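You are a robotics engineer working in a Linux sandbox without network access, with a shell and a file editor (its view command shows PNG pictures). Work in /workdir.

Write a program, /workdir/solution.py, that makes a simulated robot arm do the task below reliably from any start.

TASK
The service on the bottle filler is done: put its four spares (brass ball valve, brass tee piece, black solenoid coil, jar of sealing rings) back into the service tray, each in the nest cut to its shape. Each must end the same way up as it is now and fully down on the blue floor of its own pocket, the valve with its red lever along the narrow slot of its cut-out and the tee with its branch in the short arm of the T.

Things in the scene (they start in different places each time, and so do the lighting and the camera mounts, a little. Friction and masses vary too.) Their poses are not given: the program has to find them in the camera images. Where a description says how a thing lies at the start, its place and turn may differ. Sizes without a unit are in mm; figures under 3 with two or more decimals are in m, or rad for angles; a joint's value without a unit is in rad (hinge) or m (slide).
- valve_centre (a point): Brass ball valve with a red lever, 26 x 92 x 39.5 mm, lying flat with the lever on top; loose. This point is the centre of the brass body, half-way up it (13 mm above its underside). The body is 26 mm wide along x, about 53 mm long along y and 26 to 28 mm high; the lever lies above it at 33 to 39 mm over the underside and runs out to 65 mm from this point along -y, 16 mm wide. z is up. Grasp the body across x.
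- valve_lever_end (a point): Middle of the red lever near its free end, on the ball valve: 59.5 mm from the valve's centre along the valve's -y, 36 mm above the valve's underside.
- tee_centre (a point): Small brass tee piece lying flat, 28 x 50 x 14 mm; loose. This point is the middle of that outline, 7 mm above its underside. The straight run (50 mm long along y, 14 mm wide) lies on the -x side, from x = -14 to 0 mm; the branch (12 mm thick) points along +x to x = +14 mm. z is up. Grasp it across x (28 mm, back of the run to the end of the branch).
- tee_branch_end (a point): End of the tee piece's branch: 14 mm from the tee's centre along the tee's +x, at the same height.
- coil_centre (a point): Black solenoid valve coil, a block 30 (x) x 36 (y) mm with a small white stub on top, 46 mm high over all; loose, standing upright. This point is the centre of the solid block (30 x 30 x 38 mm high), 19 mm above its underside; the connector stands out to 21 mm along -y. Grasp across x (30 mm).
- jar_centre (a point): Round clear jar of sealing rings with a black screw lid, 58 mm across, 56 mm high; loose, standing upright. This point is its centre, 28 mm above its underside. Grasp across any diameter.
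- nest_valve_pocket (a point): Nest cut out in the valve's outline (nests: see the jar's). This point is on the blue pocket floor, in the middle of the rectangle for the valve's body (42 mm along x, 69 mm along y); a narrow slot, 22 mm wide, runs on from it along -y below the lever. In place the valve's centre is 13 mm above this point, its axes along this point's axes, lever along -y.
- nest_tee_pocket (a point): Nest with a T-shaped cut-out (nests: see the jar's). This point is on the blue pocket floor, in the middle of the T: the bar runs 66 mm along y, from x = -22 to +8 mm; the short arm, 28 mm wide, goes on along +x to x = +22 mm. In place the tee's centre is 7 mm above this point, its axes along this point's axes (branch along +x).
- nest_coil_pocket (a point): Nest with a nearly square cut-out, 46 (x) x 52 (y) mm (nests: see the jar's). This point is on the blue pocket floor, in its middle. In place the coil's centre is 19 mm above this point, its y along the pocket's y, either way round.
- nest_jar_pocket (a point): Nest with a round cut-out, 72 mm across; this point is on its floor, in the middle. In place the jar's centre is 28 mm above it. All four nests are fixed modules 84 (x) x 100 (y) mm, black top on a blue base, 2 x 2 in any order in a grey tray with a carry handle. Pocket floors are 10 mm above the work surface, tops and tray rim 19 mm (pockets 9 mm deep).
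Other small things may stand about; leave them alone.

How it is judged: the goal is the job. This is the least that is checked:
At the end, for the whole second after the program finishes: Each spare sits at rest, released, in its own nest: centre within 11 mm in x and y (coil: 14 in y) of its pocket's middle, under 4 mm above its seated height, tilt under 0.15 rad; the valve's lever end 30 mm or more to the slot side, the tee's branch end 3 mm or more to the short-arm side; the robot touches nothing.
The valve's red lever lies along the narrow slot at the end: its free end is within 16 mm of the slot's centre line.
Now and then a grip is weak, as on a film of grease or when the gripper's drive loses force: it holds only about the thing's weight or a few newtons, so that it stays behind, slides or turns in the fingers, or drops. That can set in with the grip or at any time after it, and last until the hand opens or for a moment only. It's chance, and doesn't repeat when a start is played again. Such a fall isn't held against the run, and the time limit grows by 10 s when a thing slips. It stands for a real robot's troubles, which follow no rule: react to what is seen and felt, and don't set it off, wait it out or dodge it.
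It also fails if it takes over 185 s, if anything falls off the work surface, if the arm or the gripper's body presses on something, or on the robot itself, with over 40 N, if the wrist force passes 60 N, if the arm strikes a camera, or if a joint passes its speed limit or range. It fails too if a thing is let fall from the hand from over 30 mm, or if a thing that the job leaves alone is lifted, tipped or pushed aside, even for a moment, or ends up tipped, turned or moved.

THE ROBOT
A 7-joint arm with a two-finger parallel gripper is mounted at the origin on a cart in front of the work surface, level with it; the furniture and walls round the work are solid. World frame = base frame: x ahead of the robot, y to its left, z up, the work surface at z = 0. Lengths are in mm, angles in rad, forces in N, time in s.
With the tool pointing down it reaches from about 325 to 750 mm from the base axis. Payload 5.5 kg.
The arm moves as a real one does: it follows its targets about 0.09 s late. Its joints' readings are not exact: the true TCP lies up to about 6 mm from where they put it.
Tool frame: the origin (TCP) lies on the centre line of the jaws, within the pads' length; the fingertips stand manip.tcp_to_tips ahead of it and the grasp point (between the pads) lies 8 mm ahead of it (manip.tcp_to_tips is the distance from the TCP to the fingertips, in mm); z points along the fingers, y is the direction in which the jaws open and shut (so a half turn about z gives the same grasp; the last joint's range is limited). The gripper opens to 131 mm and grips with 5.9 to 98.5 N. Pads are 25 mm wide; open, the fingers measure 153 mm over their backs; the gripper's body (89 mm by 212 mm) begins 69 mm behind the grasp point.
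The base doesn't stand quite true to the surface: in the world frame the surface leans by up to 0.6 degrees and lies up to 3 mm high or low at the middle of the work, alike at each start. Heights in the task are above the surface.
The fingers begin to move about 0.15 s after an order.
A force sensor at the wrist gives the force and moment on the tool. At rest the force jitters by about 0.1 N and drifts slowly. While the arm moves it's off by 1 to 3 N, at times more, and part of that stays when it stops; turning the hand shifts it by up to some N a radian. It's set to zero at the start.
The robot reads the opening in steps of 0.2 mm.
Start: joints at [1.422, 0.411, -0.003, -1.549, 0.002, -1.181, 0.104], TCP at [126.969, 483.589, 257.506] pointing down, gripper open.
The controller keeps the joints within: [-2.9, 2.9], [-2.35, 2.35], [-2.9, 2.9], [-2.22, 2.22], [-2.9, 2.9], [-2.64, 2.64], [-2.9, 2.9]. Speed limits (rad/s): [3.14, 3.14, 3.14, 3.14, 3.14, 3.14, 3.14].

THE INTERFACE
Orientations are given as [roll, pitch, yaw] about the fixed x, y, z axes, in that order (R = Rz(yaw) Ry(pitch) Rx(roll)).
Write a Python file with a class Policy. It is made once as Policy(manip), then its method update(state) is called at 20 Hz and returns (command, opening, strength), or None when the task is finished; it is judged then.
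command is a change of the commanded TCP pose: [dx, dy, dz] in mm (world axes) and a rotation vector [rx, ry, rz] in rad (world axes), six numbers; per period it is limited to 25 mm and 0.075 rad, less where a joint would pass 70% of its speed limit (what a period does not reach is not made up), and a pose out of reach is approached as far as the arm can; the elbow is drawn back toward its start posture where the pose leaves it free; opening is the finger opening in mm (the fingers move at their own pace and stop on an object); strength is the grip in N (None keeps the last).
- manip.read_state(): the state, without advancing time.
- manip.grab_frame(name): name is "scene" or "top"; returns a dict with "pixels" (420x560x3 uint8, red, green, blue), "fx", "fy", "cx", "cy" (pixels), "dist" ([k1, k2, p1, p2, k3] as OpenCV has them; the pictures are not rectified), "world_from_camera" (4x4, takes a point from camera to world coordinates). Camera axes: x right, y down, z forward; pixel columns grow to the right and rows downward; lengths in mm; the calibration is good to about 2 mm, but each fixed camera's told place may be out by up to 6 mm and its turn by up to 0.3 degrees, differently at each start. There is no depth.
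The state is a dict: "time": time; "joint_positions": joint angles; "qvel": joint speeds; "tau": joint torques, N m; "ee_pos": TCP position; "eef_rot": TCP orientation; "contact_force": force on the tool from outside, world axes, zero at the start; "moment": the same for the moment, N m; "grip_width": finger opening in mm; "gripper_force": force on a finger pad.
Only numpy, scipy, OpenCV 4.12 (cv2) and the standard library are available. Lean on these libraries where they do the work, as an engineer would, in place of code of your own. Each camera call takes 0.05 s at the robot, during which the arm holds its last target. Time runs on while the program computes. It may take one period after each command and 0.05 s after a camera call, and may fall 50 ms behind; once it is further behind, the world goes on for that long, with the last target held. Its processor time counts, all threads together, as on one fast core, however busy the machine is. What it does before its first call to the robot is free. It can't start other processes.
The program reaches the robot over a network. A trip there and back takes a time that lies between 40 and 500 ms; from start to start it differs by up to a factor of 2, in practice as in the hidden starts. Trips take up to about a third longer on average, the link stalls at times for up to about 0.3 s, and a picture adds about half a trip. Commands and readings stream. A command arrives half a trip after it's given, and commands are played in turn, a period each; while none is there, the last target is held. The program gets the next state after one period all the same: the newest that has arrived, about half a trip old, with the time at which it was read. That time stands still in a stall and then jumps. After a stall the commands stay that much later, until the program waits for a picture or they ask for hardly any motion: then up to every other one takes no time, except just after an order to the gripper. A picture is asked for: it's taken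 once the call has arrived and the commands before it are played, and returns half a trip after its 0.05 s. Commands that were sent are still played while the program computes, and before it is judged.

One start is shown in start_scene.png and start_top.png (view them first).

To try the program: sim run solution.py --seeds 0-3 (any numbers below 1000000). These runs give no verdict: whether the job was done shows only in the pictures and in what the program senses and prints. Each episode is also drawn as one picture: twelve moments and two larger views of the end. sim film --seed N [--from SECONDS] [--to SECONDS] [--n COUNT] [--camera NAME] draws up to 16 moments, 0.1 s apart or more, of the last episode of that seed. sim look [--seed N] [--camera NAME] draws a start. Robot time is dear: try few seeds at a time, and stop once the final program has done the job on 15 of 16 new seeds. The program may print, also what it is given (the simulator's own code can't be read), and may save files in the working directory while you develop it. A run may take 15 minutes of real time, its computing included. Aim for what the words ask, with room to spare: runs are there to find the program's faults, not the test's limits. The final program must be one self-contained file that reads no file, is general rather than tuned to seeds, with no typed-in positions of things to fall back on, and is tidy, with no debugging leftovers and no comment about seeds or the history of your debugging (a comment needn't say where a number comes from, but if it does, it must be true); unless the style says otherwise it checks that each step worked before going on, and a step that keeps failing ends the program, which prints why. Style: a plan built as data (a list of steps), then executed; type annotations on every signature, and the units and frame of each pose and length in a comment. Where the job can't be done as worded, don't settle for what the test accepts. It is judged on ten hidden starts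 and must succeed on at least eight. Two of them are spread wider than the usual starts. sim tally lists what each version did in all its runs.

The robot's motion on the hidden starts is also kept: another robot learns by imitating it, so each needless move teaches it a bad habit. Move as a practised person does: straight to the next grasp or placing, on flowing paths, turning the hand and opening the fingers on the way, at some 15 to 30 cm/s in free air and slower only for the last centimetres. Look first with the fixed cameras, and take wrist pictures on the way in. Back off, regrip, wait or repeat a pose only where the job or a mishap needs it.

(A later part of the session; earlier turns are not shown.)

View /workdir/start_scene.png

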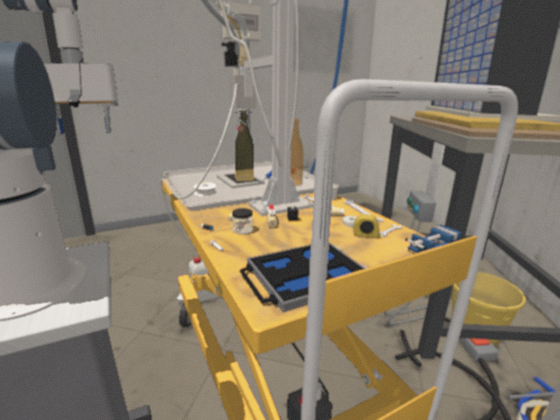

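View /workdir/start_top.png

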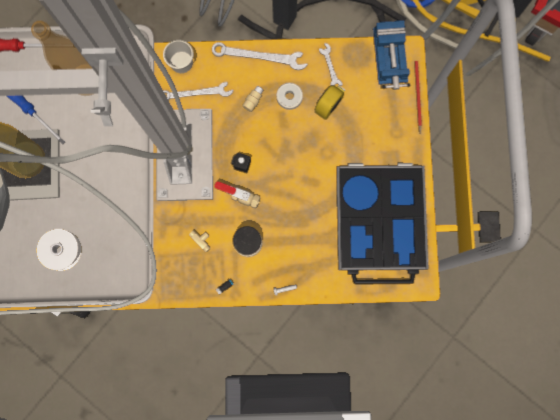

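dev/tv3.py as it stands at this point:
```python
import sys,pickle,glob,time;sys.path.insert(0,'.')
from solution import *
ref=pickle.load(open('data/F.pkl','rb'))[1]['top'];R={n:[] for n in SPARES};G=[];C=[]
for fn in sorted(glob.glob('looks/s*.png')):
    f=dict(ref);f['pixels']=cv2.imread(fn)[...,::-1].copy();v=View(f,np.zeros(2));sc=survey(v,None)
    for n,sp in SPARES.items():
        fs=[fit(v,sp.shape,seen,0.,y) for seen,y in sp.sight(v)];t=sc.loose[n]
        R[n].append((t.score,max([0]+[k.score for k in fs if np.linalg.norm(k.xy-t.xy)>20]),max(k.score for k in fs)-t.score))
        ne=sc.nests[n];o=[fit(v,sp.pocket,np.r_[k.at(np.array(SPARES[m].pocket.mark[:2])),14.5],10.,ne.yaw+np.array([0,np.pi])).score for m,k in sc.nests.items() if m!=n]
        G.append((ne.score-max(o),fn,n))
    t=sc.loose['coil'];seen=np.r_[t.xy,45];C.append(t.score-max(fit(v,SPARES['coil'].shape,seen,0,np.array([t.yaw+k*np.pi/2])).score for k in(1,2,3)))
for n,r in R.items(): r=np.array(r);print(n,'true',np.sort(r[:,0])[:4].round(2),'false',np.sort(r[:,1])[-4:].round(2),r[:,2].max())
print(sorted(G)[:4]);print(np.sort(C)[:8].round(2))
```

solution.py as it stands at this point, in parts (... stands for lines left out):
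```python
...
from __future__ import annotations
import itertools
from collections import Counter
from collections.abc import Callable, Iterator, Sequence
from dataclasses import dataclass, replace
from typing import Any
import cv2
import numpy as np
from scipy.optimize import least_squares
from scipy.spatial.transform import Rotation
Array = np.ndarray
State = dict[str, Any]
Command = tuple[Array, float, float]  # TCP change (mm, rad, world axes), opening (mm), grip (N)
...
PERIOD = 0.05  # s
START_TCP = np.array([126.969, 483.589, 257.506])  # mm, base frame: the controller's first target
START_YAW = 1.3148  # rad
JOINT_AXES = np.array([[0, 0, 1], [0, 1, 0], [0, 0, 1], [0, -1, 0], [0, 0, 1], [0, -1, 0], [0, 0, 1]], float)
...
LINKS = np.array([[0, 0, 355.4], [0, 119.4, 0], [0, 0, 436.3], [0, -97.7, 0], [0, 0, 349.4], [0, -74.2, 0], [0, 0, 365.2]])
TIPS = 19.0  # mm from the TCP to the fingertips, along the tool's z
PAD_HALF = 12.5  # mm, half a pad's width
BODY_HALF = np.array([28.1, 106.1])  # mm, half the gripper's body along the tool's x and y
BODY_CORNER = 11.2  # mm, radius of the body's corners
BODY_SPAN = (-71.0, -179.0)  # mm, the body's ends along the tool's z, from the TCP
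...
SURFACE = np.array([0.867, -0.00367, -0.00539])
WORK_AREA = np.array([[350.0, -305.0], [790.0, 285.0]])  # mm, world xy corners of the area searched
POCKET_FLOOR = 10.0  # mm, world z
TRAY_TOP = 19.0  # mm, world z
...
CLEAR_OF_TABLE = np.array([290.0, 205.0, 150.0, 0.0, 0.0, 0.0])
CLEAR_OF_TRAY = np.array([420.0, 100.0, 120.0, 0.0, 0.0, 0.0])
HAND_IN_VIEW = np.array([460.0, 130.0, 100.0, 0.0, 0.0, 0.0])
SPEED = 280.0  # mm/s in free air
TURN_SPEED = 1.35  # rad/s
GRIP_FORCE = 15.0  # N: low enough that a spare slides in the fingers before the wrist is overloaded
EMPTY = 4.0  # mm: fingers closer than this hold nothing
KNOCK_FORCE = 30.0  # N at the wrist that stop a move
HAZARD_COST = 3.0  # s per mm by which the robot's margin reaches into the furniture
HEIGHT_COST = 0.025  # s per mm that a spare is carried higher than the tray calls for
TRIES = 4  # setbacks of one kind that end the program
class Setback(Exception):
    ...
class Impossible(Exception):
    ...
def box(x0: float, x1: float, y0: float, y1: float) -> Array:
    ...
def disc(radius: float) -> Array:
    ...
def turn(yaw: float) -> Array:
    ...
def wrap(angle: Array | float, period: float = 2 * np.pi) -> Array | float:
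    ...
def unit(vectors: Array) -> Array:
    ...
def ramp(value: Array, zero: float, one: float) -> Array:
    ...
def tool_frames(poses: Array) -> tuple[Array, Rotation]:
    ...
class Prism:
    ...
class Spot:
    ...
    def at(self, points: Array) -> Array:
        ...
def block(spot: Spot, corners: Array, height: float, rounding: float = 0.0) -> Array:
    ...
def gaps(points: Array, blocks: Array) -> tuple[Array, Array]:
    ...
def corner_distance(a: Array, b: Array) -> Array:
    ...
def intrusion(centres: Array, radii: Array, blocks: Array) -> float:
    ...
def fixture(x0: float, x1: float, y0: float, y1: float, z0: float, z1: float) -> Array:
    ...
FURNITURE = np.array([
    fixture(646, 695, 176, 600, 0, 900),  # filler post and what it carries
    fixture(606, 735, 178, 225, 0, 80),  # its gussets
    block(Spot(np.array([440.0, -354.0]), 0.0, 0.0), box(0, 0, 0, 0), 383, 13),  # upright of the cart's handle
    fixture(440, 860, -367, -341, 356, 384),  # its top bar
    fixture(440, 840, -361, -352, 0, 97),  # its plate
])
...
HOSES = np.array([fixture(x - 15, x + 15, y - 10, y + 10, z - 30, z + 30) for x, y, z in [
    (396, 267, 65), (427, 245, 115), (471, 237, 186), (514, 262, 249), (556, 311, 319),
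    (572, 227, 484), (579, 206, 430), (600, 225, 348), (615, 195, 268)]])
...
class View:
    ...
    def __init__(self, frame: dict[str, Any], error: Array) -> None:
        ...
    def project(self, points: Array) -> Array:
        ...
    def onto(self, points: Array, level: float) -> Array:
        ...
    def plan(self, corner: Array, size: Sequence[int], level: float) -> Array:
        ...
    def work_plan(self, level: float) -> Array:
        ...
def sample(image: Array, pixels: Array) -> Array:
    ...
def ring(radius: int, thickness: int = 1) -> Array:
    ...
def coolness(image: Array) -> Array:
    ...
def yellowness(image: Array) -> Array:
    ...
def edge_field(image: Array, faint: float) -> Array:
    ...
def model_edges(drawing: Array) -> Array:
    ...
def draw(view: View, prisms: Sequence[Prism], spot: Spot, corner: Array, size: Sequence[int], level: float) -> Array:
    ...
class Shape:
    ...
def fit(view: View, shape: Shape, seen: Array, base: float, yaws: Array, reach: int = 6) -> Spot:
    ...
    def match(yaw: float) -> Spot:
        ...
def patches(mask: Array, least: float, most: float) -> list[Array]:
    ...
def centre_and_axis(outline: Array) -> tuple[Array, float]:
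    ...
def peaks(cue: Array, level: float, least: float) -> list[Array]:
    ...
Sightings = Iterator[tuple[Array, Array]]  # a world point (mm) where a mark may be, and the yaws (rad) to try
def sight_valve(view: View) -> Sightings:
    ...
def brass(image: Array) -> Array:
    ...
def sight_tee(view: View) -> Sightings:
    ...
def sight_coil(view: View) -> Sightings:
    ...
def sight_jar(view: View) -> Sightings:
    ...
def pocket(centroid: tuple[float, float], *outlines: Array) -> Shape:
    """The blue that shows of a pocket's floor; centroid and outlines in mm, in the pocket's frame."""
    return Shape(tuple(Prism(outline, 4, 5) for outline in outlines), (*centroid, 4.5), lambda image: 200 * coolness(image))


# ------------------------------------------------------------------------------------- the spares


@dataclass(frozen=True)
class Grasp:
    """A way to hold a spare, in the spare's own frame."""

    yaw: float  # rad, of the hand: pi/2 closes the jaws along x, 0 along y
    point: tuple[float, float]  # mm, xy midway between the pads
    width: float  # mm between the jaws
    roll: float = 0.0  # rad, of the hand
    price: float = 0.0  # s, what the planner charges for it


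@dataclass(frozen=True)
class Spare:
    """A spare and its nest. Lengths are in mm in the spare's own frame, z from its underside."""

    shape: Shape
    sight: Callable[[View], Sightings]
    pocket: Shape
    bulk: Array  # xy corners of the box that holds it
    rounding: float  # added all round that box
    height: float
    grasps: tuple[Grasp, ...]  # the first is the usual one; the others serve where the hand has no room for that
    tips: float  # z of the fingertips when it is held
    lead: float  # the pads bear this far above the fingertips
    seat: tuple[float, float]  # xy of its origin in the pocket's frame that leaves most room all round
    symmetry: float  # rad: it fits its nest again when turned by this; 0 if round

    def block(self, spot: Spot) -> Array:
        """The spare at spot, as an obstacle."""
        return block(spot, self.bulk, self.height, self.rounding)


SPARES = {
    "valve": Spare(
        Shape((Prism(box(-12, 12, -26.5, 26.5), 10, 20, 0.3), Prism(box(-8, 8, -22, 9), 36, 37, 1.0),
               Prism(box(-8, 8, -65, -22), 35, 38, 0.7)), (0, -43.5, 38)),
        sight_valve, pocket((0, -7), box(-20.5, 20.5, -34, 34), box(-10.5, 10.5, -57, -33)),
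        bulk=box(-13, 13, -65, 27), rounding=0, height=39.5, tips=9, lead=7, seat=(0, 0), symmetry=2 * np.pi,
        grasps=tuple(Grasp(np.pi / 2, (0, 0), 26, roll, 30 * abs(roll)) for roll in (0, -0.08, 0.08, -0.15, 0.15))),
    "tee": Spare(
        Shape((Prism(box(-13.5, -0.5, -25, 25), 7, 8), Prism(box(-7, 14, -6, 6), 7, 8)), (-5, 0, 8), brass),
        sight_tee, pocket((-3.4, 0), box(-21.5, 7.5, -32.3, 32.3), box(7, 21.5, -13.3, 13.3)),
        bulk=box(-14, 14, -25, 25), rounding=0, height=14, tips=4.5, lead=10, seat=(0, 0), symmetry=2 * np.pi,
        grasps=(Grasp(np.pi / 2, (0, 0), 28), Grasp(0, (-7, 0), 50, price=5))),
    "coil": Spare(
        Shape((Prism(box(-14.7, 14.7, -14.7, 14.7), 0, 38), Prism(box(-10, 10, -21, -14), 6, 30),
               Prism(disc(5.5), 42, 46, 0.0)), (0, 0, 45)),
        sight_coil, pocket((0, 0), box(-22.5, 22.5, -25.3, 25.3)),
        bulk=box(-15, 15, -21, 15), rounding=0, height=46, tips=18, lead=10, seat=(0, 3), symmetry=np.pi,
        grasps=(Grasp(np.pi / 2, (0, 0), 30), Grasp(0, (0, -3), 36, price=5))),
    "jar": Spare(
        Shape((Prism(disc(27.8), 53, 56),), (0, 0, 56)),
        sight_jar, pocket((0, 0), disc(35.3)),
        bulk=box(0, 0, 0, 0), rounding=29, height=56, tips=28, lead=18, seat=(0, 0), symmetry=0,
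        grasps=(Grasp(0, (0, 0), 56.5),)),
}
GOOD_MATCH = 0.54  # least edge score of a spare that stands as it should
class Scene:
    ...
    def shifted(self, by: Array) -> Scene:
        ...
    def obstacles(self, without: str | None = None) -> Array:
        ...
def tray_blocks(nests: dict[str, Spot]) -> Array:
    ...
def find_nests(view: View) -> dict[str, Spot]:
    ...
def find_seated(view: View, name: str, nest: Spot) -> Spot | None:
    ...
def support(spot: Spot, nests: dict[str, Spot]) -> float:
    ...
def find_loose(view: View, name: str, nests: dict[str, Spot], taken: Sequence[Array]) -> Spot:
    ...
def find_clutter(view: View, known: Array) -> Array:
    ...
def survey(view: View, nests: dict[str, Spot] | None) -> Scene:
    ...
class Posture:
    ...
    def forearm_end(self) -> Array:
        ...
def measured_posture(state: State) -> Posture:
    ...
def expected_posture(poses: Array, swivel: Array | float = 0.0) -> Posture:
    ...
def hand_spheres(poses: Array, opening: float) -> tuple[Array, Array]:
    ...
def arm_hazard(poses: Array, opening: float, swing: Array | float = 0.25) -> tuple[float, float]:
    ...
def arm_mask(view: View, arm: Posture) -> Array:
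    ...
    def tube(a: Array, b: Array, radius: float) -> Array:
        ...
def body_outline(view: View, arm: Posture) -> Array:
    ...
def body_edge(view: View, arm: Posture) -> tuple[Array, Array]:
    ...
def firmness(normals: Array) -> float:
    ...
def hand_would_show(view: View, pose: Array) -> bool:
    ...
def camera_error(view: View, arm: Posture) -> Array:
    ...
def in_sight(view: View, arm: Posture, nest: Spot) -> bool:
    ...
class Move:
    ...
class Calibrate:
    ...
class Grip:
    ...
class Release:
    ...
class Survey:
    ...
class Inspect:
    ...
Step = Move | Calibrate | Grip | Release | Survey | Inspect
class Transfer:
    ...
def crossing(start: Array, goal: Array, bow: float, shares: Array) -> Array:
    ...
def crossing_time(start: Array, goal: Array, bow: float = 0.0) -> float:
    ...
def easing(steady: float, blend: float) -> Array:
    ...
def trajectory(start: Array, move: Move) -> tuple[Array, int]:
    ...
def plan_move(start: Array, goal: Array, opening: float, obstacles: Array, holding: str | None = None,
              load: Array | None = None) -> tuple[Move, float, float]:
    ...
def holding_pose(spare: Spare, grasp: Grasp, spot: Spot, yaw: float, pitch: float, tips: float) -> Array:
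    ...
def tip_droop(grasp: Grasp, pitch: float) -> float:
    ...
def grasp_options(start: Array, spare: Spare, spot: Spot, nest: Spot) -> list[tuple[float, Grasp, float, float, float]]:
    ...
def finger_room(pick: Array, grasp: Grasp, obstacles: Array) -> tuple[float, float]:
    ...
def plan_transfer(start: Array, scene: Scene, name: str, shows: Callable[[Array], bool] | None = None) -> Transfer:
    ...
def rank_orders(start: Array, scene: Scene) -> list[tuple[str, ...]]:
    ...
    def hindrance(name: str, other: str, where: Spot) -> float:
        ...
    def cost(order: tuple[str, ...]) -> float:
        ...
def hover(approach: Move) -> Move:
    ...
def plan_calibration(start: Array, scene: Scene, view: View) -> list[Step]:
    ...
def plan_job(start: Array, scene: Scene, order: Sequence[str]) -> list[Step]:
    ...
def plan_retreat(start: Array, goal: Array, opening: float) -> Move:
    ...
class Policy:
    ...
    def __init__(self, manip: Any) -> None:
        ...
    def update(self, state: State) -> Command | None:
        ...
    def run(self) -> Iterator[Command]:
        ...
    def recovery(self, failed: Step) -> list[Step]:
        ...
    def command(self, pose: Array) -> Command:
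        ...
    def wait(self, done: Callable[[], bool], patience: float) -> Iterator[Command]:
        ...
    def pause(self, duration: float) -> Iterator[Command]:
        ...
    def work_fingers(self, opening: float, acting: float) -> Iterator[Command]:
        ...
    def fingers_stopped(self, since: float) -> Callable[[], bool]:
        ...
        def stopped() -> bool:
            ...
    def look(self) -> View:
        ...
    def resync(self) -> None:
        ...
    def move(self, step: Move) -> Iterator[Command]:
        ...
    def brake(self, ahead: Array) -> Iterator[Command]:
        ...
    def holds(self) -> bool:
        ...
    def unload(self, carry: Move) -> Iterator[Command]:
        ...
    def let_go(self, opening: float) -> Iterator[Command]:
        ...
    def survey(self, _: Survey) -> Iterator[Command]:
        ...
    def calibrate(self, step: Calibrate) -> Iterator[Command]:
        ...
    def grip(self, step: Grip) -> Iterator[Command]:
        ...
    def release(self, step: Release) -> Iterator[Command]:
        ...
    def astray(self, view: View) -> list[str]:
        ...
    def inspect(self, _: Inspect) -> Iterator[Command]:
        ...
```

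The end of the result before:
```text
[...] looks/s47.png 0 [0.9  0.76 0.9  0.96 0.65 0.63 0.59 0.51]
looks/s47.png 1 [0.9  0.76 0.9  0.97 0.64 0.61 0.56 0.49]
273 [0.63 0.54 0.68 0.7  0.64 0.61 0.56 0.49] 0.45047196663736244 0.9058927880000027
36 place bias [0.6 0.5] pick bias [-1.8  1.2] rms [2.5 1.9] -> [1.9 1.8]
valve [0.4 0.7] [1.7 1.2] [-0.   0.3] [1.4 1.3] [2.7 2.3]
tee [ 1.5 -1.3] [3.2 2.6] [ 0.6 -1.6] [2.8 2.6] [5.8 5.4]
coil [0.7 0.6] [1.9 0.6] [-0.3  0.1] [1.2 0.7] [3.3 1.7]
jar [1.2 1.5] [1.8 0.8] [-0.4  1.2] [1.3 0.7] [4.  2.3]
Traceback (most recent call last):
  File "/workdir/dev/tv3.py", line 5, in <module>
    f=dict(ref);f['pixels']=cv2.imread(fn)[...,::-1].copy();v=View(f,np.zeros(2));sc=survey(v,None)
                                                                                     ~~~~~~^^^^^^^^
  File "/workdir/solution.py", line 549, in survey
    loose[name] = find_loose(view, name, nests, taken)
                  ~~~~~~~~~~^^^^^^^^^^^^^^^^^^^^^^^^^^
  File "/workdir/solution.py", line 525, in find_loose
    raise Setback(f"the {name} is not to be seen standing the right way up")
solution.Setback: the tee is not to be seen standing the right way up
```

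```bash
cd /workdir; sed -i 's/(-5, 0, 8), brass)/(-5, 0, 8), lambda image: image * np.float32([0.5, 0.5, 1]))/' solution.py; python3 - <<'E'
import sys,pickle,glob;sys.path.insert(0,'.')
from solution import *
ref=pickle.load(open('data/F.pkl','rb'))[1]['top'];A={n:[] for n in('tee','valve','coil')}
for fn in sorted(glob.glob('looks/s*.png'))[:70]:
    f=dict(ref);f['pixels']=cv2.imread(fn)[...,::-1].copy();v=View(f,np.zeros(2));sc=survey(v,None)
    for n,z in(('tee',7),('valve',36),('coil',38)):
        g=np.stack(np.meshgrid(np.arange(-30,30,.125),np.arange(-70,35,.125)),-1)[::4,::4];P=sc.loose[n].at(g)
        A[n].append(sample(v.pixels,v.project(np.dstack([P,P[...,0]*0+z]))))
T=[]
for n,a in A.items():
    im=cv2.resize(np.mean(a,0).astype(np.uint8)[...,::-1],None,fx=4,fy=4,interpolation=cv2.INTER_CUBIC)
    for p in SPARES[n].shape.prisms: cv2.polylines(im,[((p.outline+[30,70])*8+1.5).astype(np.int32)],True,(0,255,0))
    T.append(im)
cv2.imwrite('m1.png',np.hstack(T))
E
```

View /workdir/m1.png

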